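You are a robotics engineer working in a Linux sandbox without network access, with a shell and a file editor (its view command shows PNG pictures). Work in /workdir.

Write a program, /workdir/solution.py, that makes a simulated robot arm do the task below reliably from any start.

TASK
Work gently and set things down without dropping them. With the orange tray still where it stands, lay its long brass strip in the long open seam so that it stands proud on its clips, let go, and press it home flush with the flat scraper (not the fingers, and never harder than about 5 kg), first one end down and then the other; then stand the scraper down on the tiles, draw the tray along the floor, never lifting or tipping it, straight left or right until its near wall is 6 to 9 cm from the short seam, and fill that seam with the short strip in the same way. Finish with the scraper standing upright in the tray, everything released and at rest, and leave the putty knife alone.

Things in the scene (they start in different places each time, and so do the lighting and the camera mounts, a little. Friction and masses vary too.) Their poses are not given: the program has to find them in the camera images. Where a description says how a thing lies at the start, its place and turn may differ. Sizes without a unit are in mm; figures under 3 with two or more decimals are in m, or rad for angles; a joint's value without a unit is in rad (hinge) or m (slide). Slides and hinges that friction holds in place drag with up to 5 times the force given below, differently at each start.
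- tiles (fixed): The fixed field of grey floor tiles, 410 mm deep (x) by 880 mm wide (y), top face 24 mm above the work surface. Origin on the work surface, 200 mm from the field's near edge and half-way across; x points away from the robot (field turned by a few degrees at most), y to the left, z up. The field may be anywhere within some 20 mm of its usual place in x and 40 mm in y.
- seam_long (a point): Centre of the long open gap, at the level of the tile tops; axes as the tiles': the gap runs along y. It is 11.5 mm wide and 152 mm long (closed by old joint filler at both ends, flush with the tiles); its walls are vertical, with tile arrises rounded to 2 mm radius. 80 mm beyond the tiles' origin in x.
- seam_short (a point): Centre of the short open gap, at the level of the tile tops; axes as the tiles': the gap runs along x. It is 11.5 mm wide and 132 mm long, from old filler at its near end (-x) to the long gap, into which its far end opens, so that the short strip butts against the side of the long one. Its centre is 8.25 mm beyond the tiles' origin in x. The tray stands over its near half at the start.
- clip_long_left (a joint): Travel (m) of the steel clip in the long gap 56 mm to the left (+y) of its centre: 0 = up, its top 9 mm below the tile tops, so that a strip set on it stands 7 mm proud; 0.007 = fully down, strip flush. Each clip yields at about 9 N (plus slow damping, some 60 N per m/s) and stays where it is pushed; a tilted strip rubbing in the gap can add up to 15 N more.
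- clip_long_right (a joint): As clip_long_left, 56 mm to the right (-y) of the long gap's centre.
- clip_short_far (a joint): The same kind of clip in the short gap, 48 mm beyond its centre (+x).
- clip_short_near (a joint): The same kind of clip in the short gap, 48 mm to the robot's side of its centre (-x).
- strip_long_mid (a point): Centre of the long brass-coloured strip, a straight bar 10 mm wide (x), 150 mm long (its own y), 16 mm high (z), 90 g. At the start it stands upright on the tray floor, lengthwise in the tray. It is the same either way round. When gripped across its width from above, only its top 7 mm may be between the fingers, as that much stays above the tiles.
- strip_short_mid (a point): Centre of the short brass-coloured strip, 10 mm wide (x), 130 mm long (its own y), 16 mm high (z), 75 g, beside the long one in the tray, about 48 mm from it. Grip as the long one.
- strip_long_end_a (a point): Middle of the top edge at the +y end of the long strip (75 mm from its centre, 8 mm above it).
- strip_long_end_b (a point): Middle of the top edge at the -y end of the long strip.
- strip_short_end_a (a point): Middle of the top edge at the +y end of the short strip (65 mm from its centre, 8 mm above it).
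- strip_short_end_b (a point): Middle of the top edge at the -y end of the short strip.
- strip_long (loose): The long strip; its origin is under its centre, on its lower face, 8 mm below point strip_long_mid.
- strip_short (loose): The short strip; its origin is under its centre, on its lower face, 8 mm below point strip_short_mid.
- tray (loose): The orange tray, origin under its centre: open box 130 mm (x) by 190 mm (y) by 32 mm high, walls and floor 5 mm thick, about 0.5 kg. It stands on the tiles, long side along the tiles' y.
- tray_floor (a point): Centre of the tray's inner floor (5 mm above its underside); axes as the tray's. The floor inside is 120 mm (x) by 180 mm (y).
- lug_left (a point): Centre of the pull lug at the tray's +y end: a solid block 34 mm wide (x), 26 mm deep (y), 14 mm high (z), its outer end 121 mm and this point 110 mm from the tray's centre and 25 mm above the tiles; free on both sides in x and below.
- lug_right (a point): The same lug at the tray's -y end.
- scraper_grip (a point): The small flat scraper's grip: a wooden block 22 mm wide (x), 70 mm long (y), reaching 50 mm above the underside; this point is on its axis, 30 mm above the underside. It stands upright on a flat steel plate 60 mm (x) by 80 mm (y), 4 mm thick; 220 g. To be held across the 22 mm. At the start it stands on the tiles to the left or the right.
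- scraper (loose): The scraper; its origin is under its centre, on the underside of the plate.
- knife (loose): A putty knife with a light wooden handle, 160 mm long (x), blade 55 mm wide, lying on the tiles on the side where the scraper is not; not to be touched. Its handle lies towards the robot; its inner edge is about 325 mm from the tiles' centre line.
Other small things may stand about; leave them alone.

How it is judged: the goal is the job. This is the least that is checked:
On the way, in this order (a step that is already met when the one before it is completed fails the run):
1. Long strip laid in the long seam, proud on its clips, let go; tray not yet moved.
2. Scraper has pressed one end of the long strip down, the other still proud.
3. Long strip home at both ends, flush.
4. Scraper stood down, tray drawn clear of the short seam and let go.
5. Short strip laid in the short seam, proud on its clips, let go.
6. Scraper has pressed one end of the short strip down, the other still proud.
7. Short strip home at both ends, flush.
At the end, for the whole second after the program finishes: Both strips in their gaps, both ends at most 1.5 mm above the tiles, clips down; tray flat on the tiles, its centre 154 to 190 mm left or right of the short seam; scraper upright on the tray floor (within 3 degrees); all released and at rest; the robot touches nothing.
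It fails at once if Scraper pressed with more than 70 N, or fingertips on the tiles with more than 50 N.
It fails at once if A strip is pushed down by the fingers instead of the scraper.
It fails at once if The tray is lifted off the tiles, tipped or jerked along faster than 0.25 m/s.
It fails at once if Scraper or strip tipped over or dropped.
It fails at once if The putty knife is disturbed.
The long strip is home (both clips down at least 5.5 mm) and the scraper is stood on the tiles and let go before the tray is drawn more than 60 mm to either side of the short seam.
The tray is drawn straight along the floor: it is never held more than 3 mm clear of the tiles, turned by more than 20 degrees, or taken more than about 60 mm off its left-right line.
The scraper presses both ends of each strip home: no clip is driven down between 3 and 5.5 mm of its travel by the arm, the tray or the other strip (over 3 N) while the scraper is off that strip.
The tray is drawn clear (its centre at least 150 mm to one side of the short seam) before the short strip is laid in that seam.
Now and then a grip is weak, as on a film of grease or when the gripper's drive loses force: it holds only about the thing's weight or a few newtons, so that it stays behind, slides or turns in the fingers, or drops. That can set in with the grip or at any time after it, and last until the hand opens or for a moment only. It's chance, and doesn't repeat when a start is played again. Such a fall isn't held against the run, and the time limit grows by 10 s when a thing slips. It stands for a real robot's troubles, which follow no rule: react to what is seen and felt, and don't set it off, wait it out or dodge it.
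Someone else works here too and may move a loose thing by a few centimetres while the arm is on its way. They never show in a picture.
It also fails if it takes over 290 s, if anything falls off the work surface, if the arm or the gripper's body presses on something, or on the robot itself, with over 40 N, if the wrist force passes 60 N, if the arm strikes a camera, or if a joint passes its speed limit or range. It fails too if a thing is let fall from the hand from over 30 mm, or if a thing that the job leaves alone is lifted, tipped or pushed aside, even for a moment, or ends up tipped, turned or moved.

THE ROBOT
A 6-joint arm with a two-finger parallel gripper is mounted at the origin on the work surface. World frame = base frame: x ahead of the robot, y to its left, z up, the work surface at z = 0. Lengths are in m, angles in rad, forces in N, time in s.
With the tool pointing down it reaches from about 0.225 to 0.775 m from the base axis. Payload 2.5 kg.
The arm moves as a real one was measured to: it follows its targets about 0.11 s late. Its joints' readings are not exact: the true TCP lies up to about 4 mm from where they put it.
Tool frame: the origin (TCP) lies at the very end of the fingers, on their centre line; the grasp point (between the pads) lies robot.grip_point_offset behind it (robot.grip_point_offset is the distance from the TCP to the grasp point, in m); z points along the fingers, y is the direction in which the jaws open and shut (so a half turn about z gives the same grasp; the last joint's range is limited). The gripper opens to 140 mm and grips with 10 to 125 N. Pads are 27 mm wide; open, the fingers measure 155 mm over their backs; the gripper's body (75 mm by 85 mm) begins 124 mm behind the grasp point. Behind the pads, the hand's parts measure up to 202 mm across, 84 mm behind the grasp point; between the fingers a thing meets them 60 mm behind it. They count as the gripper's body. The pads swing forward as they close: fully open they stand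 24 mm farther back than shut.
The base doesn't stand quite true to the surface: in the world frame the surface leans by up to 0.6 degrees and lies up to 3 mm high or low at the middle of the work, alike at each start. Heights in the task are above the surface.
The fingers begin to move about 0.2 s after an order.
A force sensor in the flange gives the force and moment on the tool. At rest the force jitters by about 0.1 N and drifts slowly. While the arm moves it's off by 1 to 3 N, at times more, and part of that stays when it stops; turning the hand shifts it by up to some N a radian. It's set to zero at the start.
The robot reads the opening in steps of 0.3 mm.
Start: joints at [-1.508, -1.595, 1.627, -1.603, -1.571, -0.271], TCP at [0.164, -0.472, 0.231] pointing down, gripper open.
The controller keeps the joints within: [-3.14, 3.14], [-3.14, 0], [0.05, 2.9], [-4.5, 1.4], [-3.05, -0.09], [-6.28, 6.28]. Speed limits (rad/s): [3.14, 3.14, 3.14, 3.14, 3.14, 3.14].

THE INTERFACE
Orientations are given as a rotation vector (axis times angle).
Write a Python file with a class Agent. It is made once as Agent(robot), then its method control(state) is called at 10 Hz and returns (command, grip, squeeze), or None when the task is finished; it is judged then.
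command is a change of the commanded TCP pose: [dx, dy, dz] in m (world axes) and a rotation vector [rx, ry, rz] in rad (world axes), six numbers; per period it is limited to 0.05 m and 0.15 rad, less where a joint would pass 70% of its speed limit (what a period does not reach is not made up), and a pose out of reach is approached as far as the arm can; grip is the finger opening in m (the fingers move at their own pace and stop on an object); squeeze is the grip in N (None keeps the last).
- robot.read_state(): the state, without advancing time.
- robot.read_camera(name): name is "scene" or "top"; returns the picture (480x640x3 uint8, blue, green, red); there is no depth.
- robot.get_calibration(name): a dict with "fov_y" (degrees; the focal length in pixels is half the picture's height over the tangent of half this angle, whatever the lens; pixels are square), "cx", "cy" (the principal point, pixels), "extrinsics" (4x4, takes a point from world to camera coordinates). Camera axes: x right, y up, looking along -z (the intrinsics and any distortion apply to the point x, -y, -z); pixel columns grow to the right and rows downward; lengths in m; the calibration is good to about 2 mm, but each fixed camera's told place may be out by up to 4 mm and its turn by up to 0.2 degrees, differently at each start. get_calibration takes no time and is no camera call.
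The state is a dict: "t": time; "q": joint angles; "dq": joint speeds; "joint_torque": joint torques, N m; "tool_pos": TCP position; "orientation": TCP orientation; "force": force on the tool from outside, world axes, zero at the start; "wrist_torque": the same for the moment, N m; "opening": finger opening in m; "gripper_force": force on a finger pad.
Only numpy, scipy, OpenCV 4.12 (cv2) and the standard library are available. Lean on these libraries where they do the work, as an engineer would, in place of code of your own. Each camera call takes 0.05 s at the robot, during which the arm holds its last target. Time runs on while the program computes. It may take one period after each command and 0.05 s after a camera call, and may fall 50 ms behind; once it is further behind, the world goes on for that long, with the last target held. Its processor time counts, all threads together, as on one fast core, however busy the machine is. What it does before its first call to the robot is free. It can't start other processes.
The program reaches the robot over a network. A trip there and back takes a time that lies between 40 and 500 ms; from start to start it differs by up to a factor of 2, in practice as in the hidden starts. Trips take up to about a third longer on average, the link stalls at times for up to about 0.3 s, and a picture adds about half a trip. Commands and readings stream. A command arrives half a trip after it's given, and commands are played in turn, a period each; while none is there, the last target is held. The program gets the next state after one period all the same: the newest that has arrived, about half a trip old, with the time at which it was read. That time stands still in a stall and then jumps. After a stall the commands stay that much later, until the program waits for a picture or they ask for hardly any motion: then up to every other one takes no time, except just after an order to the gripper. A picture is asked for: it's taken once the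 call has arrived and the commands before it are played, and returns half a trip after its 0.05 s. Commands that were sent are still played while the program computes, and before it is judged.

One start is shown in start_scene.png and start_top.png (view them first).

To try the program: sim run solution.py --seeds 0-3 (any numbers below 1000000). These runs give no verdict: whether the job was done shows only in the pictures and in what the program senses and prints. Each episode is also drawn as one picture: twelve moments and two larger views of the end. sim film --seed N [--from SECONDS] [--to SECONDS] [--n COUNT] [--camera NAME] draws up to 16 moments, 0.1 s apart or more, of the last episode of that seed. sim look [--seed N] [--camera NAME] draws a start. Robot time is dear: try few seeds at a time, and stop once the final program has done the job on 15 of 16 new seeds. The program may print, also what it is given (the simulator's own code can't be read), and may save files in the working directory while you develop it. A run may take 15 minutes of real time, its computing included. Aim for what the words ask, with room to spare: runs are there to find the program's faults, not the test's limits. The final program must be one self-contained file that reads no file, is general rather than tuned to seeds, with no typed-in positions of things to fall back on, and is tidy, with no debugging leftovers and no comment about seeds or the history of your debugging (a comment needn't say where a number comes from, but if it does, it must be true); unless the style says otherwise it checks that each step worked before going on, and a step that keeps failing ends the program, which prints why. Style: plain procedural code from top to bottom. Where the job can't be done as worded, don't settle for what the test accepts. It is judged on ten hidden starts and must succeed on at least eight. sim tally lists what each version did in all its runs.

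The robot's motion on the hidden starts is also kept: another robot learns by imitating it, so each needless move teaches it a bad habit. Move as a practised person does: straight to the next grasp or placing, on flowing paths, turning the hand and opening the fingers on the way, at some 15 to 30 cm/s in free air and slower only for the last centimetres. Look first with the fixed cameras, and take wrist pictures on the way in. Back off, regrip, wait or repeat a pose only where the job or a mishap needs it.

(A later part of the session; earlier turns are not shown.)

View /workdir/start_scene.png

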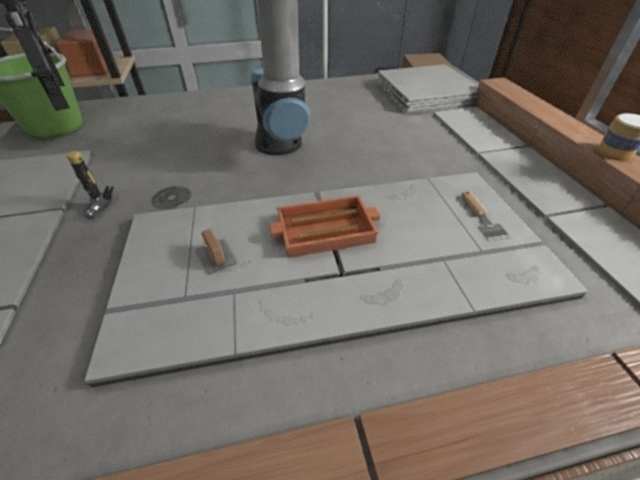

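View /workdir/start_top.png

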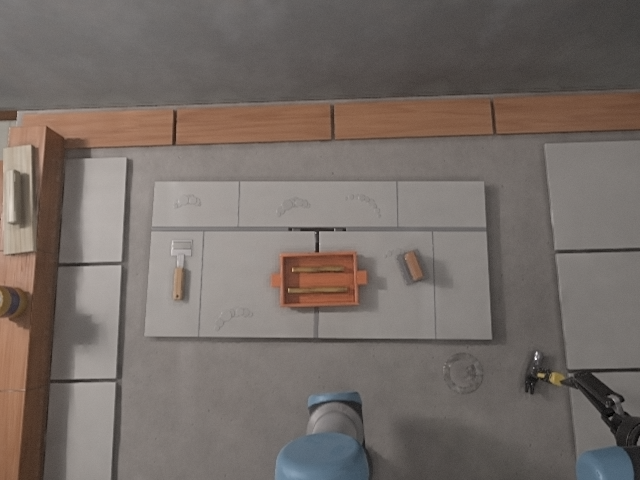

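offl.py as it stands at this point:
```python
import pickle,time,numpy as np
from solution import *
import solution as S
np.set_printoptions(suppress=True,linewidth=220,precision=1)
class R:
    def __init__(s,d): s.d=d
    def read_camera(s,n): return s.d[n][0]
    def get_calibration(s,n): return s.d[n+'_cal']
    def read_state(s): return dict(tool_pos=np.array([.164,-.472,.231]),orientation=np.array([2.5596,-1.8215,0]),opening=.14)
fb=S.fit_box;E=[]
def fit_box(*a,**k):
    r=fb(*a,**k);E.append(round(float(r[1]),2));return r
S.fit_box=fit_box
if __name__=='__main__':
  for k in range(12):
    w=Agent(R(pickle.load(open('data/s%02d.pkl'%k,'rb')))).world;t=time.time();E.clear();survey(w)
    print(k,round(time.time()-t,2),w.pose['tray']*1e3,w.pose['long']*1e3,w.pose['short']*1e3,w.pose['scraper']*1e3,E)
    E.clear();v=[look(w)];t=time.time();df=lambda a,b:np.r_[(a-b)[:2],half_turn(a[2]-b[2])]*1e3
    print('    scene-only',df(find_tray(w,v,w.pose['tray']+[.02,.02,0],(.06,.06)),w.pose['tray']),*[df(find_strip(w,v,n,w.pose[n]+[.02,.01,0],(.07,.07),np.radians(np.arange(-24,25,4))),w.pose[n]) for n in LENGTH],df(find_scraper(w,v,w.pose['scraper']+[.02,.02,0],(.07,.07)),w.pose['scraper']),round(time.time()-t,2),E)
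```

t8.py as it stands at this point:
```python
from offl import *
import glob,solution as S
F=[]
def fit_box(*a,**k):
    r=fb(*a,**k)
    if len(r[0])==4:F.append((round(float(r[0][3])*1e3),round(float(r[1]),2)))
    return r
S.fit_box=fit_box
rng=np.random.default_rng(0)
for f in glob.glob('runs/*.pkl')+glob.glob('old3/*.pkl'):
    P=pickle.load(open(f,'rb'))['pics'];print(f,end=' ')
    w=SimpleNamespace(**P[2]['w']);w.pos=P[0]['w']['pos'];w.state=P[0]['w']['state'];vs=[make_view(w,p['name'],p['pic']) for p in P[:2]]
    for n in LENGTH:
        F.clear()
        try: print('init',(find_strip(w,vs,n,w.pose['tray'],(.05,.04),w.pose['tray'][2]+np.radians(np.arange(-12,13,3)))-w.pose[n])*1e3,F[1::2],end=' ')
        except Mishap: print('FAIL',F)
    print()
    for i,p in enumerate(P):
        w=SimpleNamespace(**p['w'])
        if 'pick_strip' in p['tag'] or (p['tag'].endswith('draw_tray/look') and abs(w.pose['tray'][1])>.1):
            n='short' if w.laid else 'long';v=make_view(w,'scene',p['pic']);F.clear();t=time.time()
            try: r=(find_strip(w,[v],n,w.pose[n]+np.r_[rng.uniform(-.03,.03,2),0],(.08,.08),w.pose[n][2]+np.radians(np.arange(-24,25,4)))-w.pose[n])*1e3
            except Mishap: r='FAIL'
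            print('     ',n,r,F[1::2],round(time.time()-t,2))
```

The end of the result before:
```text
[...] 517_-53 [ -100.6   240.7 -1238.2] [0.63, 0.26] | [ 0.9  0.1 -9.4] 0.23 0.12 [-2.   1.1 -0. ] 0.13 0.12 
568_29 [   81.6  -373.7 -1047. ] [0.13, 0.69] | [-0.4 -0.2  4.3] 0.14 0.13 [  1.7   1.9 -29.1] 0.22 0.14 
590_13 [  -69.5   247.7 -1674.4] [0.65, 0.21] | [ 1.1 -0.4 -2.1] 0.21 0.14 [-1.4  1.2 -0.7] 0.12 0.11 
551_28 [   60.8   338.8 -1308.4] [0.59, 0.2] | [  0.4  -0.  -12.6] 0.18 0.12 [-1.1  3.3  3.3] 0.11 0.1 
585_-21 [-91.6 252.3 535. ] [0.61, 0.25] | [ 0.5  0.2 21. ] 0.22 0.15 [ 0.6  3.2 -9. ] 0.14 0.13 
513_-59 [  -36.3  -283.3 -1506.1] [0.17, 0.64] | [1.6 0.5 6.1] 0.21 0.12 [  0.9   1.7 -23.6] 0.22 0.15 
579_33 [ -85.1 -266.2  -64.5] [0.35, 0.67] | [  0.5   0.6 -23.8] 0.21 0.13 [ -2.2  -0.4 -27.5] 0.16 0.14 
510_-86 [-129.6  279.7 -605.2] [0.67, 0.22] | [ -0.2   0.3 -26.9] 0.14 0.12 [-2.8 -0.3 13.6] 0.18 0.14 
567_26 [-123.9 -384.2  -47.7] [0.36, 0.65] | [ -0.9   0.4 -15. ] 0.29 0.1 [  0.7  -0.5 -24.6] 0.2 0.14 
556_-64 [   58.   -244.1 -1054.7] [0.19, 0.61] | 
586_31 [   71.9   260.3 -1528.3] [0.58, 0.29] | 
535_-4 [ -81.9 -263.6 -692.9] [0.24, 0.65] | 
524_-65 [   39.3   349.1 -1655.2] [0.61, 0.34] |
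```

```bash
cd /workdir && cat > t20.py <<'E'
from offl import *
P=pickle.load(open('runs/608_10.pkl','rb'))['pics']
p=[p for p in P if p['tag'].endswith('is_laid/look')][-1];w=SimpleNamespace(**p['w']);v=make_view(w,'scene',p['pic']);L=wood_layer(w,v)
print(w.pose,w.laid,w.pos)
ref=w.pose['scraper']
for off in ((0,0),(.02,.02)):
    print(search(L,GRIP_BOX,0,ref[:2]+off,(.09,.09),np.radians(np.arange(-90,90,15)),3))
o=project(v.cam,[*ref[:2],0]).astype(int)-(80,70)
ims=[p['pic'],cv2.cvtColor(np.where(L[2],0,np.clip(L[1]*500+60,0,255)).astype(np.uint8),cv2.COLOR_GRAY2BGR)]
cv2.imwrite('/tmp/a.png',np.vstack([cv2.resize(i[o[1]:o[1]+110,o[0]:o[0]+220],None,fx=5,fy=5,interpolation=cv2.INTER_CUBIC) for i in ims]))
E
python3 t20.py
```

View /tmp/a.png

```text
{'tray': array([-0.1,  0.2, -0. ]), 'long': array([0.1, 0. , 0. ]), 'short': array([ 0. , -0. ,  1.6]), 'scraper': array([ 0.1, -0.1,  1.6])} ['long'] [ 0.1 -0.1  0.1]
[array([ 0.1, -0.1, -1.6]), array([ 0. , -0. , -1.3])]
[array([ 0. , -0. , -1.6]), array([ 0.1, -0.1, -1.6])]
```

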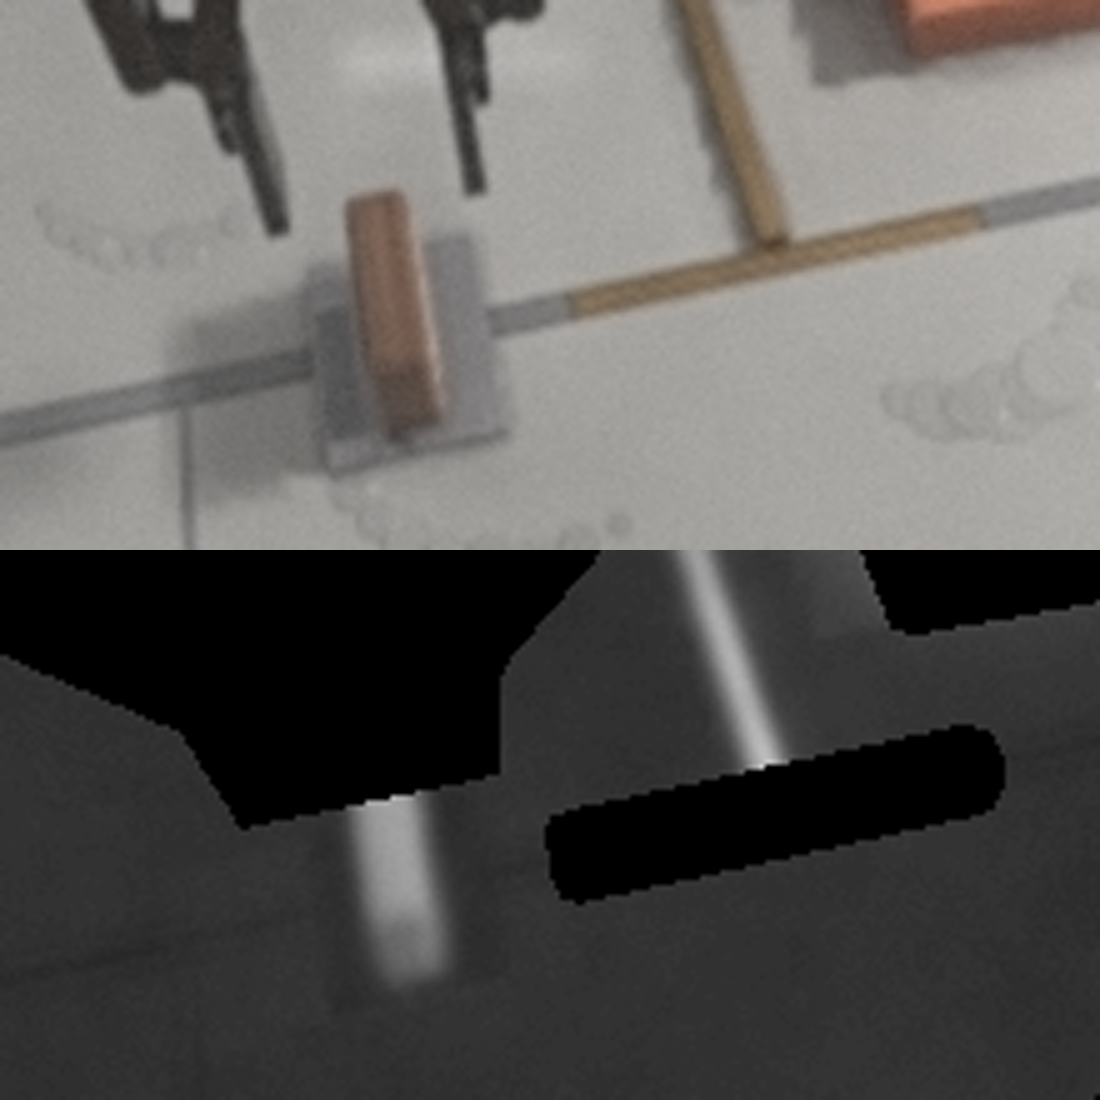

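```bash
cd /workdir && cat > t21.py <<'E'
from offl import *
import glob
np.set_printoptions(precision=2)
rng=np.random.default_rng(1)
F=[]
def fbx(*a,**k):
    r=fb(*a,**k);F.append(r);return r
S.fit_box=fbx
def lens(w,v):
    F.clear();a=w.pose['long']+np.r_[rng.uniform(-.02,.02,2),0]
    try: p=find_strip(w,v,'long',a,(.08,.08),a[2]+np.radians(np.arange(-24,25,4)))
    except Mishap: p=np.full(3,9.)
    out=[]
    for n in LENGTH:
        r=min(F[1::2],key=lambda r:np.linalg.norm(r[0][:2]-w.pose[n][:2]));out+=[r[0][3]*1e3,r[1]]
    return out+list(abs(p-w.pose['long'])[:2]*1e3)
A=[];B=[];C=[]
for f in sorted(glob.glob('data2/*.pkl')+glob.glob('data/s*.pkl')):
    d=pickle.load(open(f,'rb'));w=Agent(R(d)).world;survey(w)
    vs=[make_view(w,n,d[n][0]) for n in ('top','scene')]
    A+=[lens(w,vs[1:]) for i in range(3)];C.append(lens(w,vs))
seen=set()
for f in sum((glob.glob(d+'/*.pkl') for d in ('runs','old5','old4','old3')),[]):
    if f.split('/')[1] in seen: continue
    seen.add(f.split('/')[1]);P=pickle.load(open(f,'rb'))['pics']
    if len(P)<3: continue
    w=SimpleNamespace(**P[2]['w']);w.pos=P[0]['w']['pos'];w.state=P[0]['w']['state'];vs=[make_view(w,p['name'],p['pic']) for p in P[:2]]
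    pose={n:find_strip(w,vs,n,w.pose['tray'],(.05,.04),w.pose['tray'][2]+np.radians(np.arange(-12,13,3))) for n in LENGTH}
    w=SimpleNamespace(**P[2]['w']);w.pose.update(pose);B+=[lens(w,[make_view(w,'scene',P[2]['pic'])]) for i in range(3)]
for X in (C,A,B): print(len(X));print(np.percentile(X,[0,5,50,95,100],axis=0))
E
python3 t21.py
```

```text
53
[[143.16   0.12 124.     0.11   0.     0.  ]
 [144.01   0.14 126.3    0.13   0.     0.  ]
 [147.16   0.17 127.74   0.18   0.01   0.  ]
 [149.54   0.29 130.14   0.29   0.04   0.04]
 [150.26   0.32 130.72   0.32   0.04   0.07]]
159
[[142.54   0.11 123.91   0.1    0.     0.  ]
 [143.71   0.12 125.17   0.12   0.01   0.02]
 [146.7    0.19 127.29   0.2    0.15   0.6 ]
 [150.14   0.3  130.18   0.32   0.53   2.04]
 [151.3    0.4  131.59   0.41   0.88   2.64]]
78
[[142.03   0.1  114.43   0.1    0.05   0.01]
 [143.15   0.13 125.33   0.11   0.06   0.04]
 [145.99   0.21 144.15   0.2    0.36   0.48]
 [147.84   0.33 147.84   0.29   0.69   1.47]
 [150.1    0.38 150.1    0.33   0.76   1.57]]
```

```bash
cd /workdir && python3 t8.py 2>&1 | tail -8; awk 'length>120' solution.py; python3 -m pyflakes solution.py 2>&1 | head; md5sum solution.py; sim run solution.py --seeds 107 2>&1 | tail; sim run solution.py --seeds 300-307 2>&1 | tail -70
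```

```text
      long [-0.1 -1.4  6.5] [(146, 0.31), (131, 0.24)] 0.07
      long [ 3.4 -1.  -2.6] [(149, 0.12)] 0.06
      short [ 0.5 -0.2  9.9] [(124, 0.26)] 0.05
old3/551_28.pkl init [ 0.8 -0.6 -6. ] [(147, 0.17), (128, 0.19)] init [-0.  -0.4  0.4] [(146, 0.17), (128, 0.19)] 
      long [  1.2  -0.9 -12.5] [(144, 0.2)] 0.04
      long [ 2.3 -1.4  5.3] [(146, 0.2)] 0.05
      long [ 3.5 -0.8 -9.3] [(147, 0.18)] 0.06
      long [ 3.5 -0.7 -7.7] [(147, 0.18)] 0.06
cc462b2d852d025ad6b9cda71f688b19  solution.py
seed 107: ran (69.73 s, 1.63 s of it while the program computed)
  peaks (forces smoothed over 0.04 s; joint_speed as a share of its limit): {'wrist_N': 25.79, 'joint_speed': 0.52}
  printed:
    Done.
seed 107 drawn, picture: /workdir/pics/film_104_107.png
1 run
seed 300: ran (65.45 s, 1.43 s of it while the program computed)
  peaks (forces smoothed over 0.04 s; joint_speed as a share of its limit): {'wrist_N': 25.73, 'joint_speed': 0.48}
  printed:
    Done.
seed 301: ran (64.93 s, 1.44 s of it while the program computed)
  peaks (forces smoothed over 0.04 s; joint_speed as a share of its limit): {'wrist_N': 26.27, 'joint_speed': 0.57}
  printed:
    Done.
seed 302: ran (64.24 s, 1.47 s of it while the program computed)
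  peaks (forces smoothed over 0.04 s; joint_speed as a share of its limit): {'wrist_N': 25.29, 'joint_speed': 0.47}
  printed:
    Done.
seed 303: ran (64.9 s, 1.44 s of it while the program computed)
  peaks (forces smoothed over 0.04 s; joint_speed as a share of its limit): {'wrist_N': 25.92, 'joint_speed': 0.46}
  printed:
    Done.
seed 304: ran (62.92 s, 1.44 s of it while the program computed)
  peaks (forces smoothed over 0.04 s; joint_speed as a share of its limit): {'wrist_N': 25.71, 'joint_speed': 0.49}
  printed:
    Done.
seed 305: ran (59.79 s, 1.47 s of it while the program computed)
  peaks (forces smoothed over 0.04 s; joint_speed as a share of its limit): {'wrist_N': 26.98, 'joint_speed': 0.55}
  printed:
    Done.
seed 306: ran (67.4 s, 1.48 s of it while the program computed)
  peaks (forces smoothed over 0.04 s; joint_speed as a share of its limit): {'wrist_N': 24.7, 'joint_speed': 0.49}
  printed:
    Done.
seed 307: ran (67.58 s, 1.5 s of it while the program computed)
  peaks (forces smoothed over 0.04 s; joint_speed as a share of its limit): {'wrist_N': 25.21, 'joint_speed': 0.43}
  printed:
    Done.
seed 300 drawn, picture: /workdir/pics/film_112_300.png
seed 301 drawn, picture: /workdir/pics/film_112_301.png
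seed 302 drawn, picture: /workdir/pics/film_112_302.png
seed 303 drawn, picture: /workdir/pics/film_112_303.png
seed 304 drawn, picture: /workdir/pics/film_112_304.png
seed 305 drawn, picture: /workdir/pics/film_112_305.png
seed 306 drawn, picture: /workdir/pics/film_112_306.png
seed 307 drawn, picture: /workdir/pics/film_112_307.png
8 run
```

```bash
cd /workdir && sim run solution.py --seeds 308-315 2>&1 | tail -70; sim tally | tail -30
```

```text
seed 308: ran (67.04 s, 1.45 s of it while the program computed)
  peaks (forces smoothed over 0.04 s; joint_speed as a share of its limit): {'wrist_N': 24.66, 'joint_speed': 0.56}
  printed:
    Done.
seed 309: ran (65.71 s, 1.48 s of it while the program computed)
  peaks (forces smoothed over 0.04 s; joint_speed as a share of its limit): {'wrist_N': 25.27, 'joint_speed': 0.49}
  printed:
    Done.
seed 310: ran (74.01 s, 1.39 s of it while the program computed)
  peaks (forces smoothed over 0.04 s; joint_speed as a share of its limit): {'wrist_N': 25.37, 'joint_speed': 0.56}
  printed:
    Done.
seed 311: ran (63.53 s, 1.44 s of it while the program computed)
  peaks (forces smoothed over 0.04 s; joint_speed as a share of its limit): {'wrist_N': 25.16, 'joint_speed': 0.57}
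  printed:
    Done.
seed 312: ran (62.15 s, 1.49 s of it while the program computed)
  peaks (forces smoothed over 0.04 s; joint_speed as a share of its limit): {'wrist_N': 25.42, 'joint_speed': 0.53}
  printed:
    Done.
seed 313: ran (68.24 s, 1.64 s of it while the program computed)
  peaks (forces smoothed over 0.04 s; joint_speed as a share of its limit): {'wrist_N': 27.26, 'joint_speed': 0.53}
  printed:
    Done.
seed 314: ran (71.75 s, 1.88 s of it while the program computed)
  peaks (forces smoothed over 0.04 s; joint_speed as a share of its limit): {'wrist_N': 26.28, 'joint_speed': 0.57}
  printed:
    19 s: the scraper slipped out of the fingers.
    23 s: the scraper slipped out of the fingers.
    Done.
seed 315: ran (68.48 s, 1.61 s of it while the program computed)
  peaks (forces smoothed over 0.04 s; joint_speed as a share of its limit): {'wrist_N': 27.64, 'joint_speed': 0.38}
  printed:
    19 s: the scraper slipped out of the fingers.
    Done.
seed 308 drawn, picture: /workdir/pics/film_120_308.png
seed 309 drawn, picture: /workdir/pics/film_120_309.png
seed 310 drawn, picture: /workdir/pics/film_120_310.png
seed 311 drawn, picture: /workdir/pics/film_120_311.png
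seed 312 drawn, picture: /workdir/pics/film_120_312.png
seed 313 drawn, picture: /workdir/pics/film_120_313.png
seed 314 drawn, picture: /workdir/pics/film_120_314.png
seed 315 drawn, picture: /workdir/pics/film_120_315.png
8 run
versions 1-3: 14 runs
version 4, dev.py: 3 runs, on seeds 0,2-3; peak wrist force 37 N, highest fall 0 mm, largest shift of a thing to be left alone 0 mm
version 5, dev.py: 4 runs, on seeds 0,3-4,6; peak wrist force 22 N, highest fall 0 mm, largest shift of a thing to be left alone 0 mm
version 6, dev.py: 6 runs, on seeds 1,5,7-9,11; peak wrist force 27 N, highest fall 0 mm, largest shift of a thing to be left alone 0 mm
version 7, dev.py: 8 runs, on seeds 1,12-18; peak wrist force 66 N, highest fall 0 mm, largest shift of a thing to be left alone 0 mm
version 8, dev.py: 1 runs, on seeds 12; peak wrist force 65 N, highest fall 0 mm, largest shift of a thing to be left alone 0 mm
version 9, dev.py: 10 runs, on seeds 12,19-27; peak wrist force 60 N, highest fall 1 mm, largest shift of a thing to be left alone 3 mm
version 10, dev.py: 2 runs, on seeds 19-20; peak wrist force 26 N, highest fall 0 mm, largest shift of a thing to be left alone 0 mm
version 11, dev.py: 2 runs, on seeds 24,27; peak wrist force 37 N, highest fall 6 mm, largest shift of a thing to be left alone 0 mm
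version 12, dev.py: 4 runs, on seeds 28-31; peak wrist force 27 N, highest fall 0 mm, largest shift of a thing to be left alone 0 mm
version 13, solution.py: 8 runs, on seeds 100-107; peak wrist force 26 N, highest fall 0 mm, largest shift of a thing to be left alone 0 mm
version 14, probe2.py: 41 runs, on seeds 107,200-239; peak wrist force 0 N, highest fall 0 mm, largest shift of a thing to be left alone 0 mm
version 15, solution.py as it stands: 17 runs, on seeds 107,300-315; peak wrist force 28 N, highest fall 0 mm, largest shift of a thing to be left alone 0 mm
```

```bash
cd /workdir && python3 - <<'E'
import cv2,glob,numpy as np
for k,rng in enumerate((range(300,308),range(308,316))):
    t=[]
    for s in rng:
        im=cv2.imread(sorted(glob.glob(f'pics/film_*_{s}.png'))[-1])[675+130:675+400,600:1200]
        im=cv2.resize(im,None,fx=1.35,fy=1.35,interpolation=cv2.INTER_CUBIC);cv2.putText(im,str(s),(8,28),0,1,(0,255,255),2);t.append(im)
    cv2.imwrite(f'/tmp/m{k}.png',np.vstack([np.hstack(t[i:i+2]) for i in range(0,8,2)]))
E
sim film --seed 314 --from 16.5 --to 27 --n 16 --camera scene
```

View /tmp/m0.png

View /tmp/m1.png

```text
picture: /workdir/pics/part_2_314.png
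```

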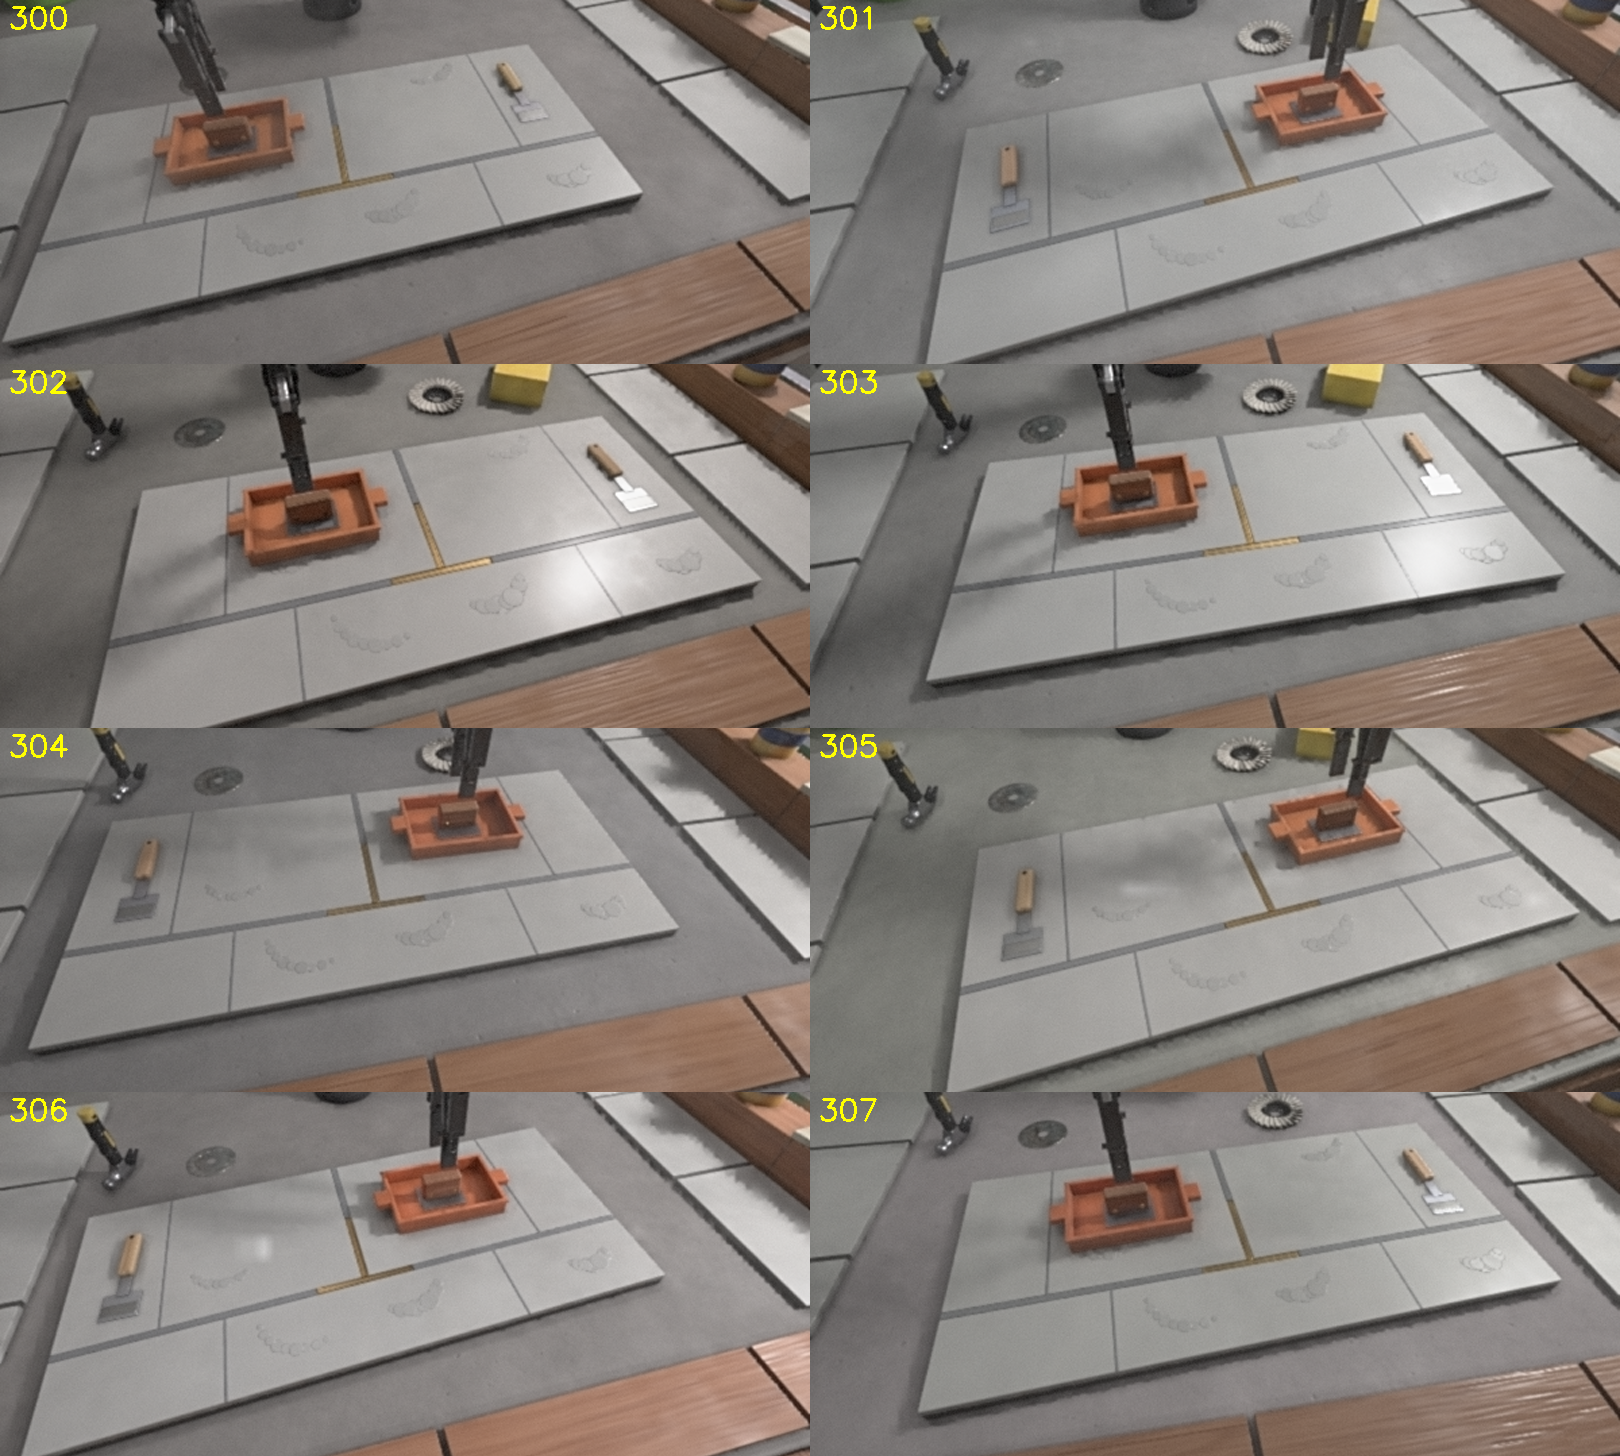

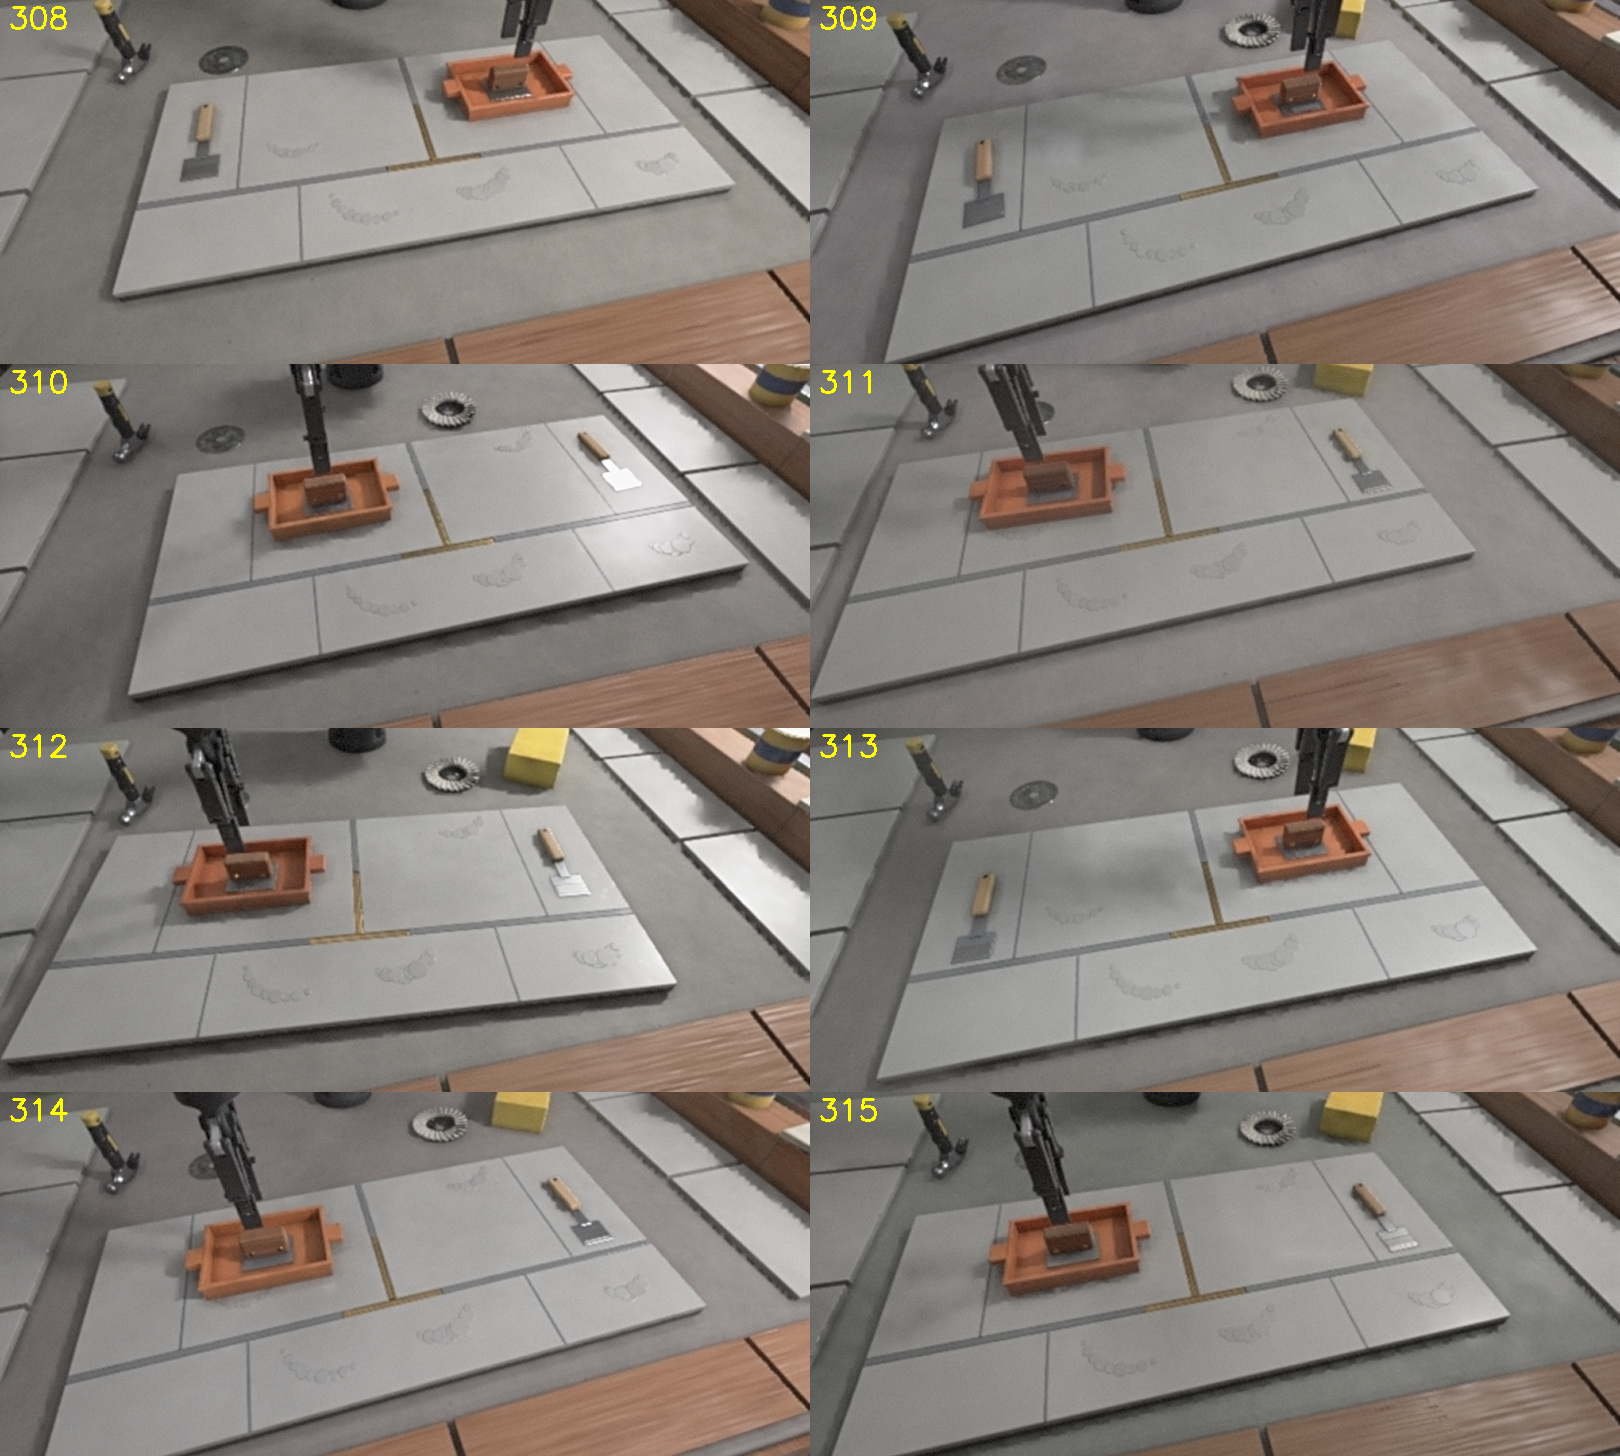

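View /workdir/pics/part_2_314.png

```bash
cd /workdir && md5sum solution.py; grep -n -i -E "seed|debug|open\(|pickle|todo" solution.py; grep -n "print(" solution.py; awk 'length>120' solution.py | wc -l
```

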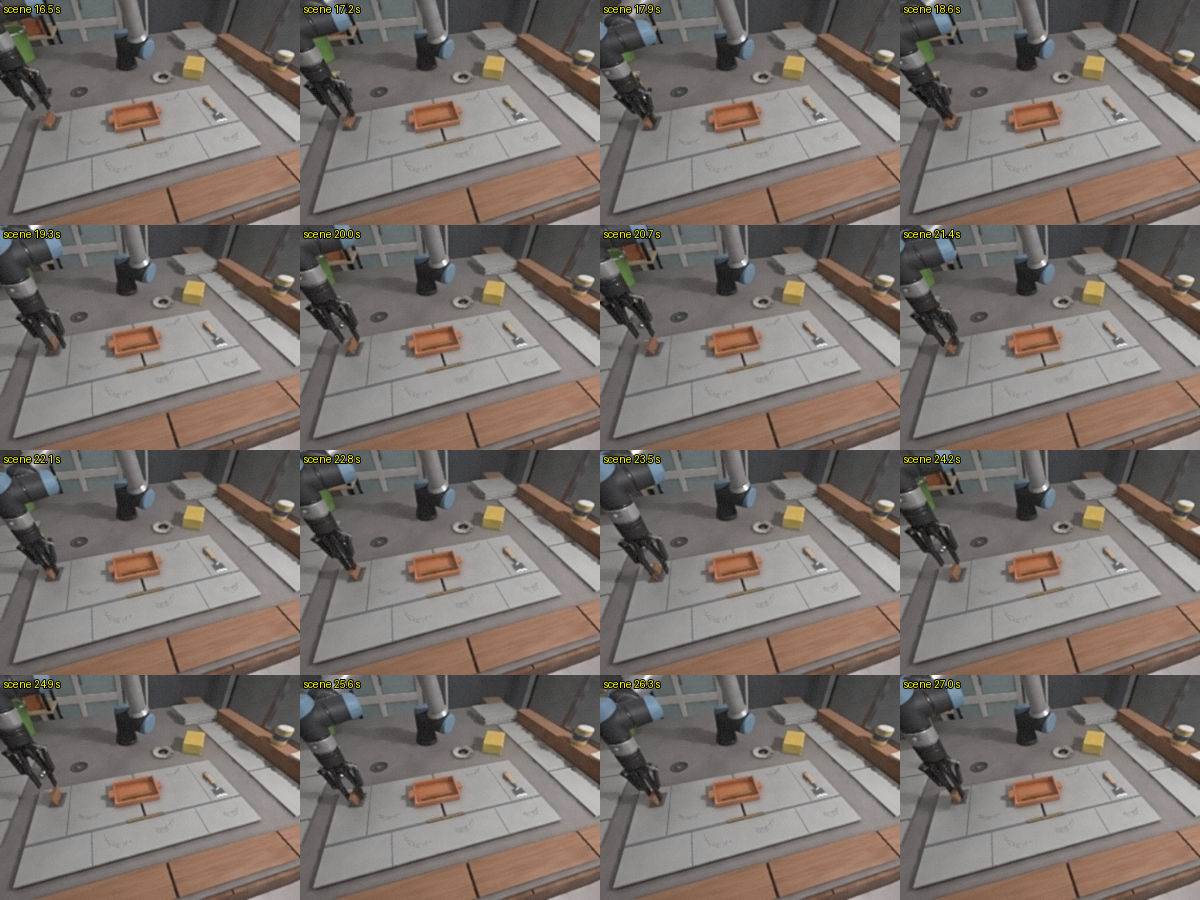

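```text
cc462b2d852d025ad6b9cda71f688b19  solution.py
987:            print(f"{w.state['t']:.0f} s: {mishap}.")
999:        print(f"{w.state['t']:.0f} s: the {LABEL[name]} is not flush.")
1014:    print("Done.")
1040:            print(f"Stopped: {reason}.")
0
```

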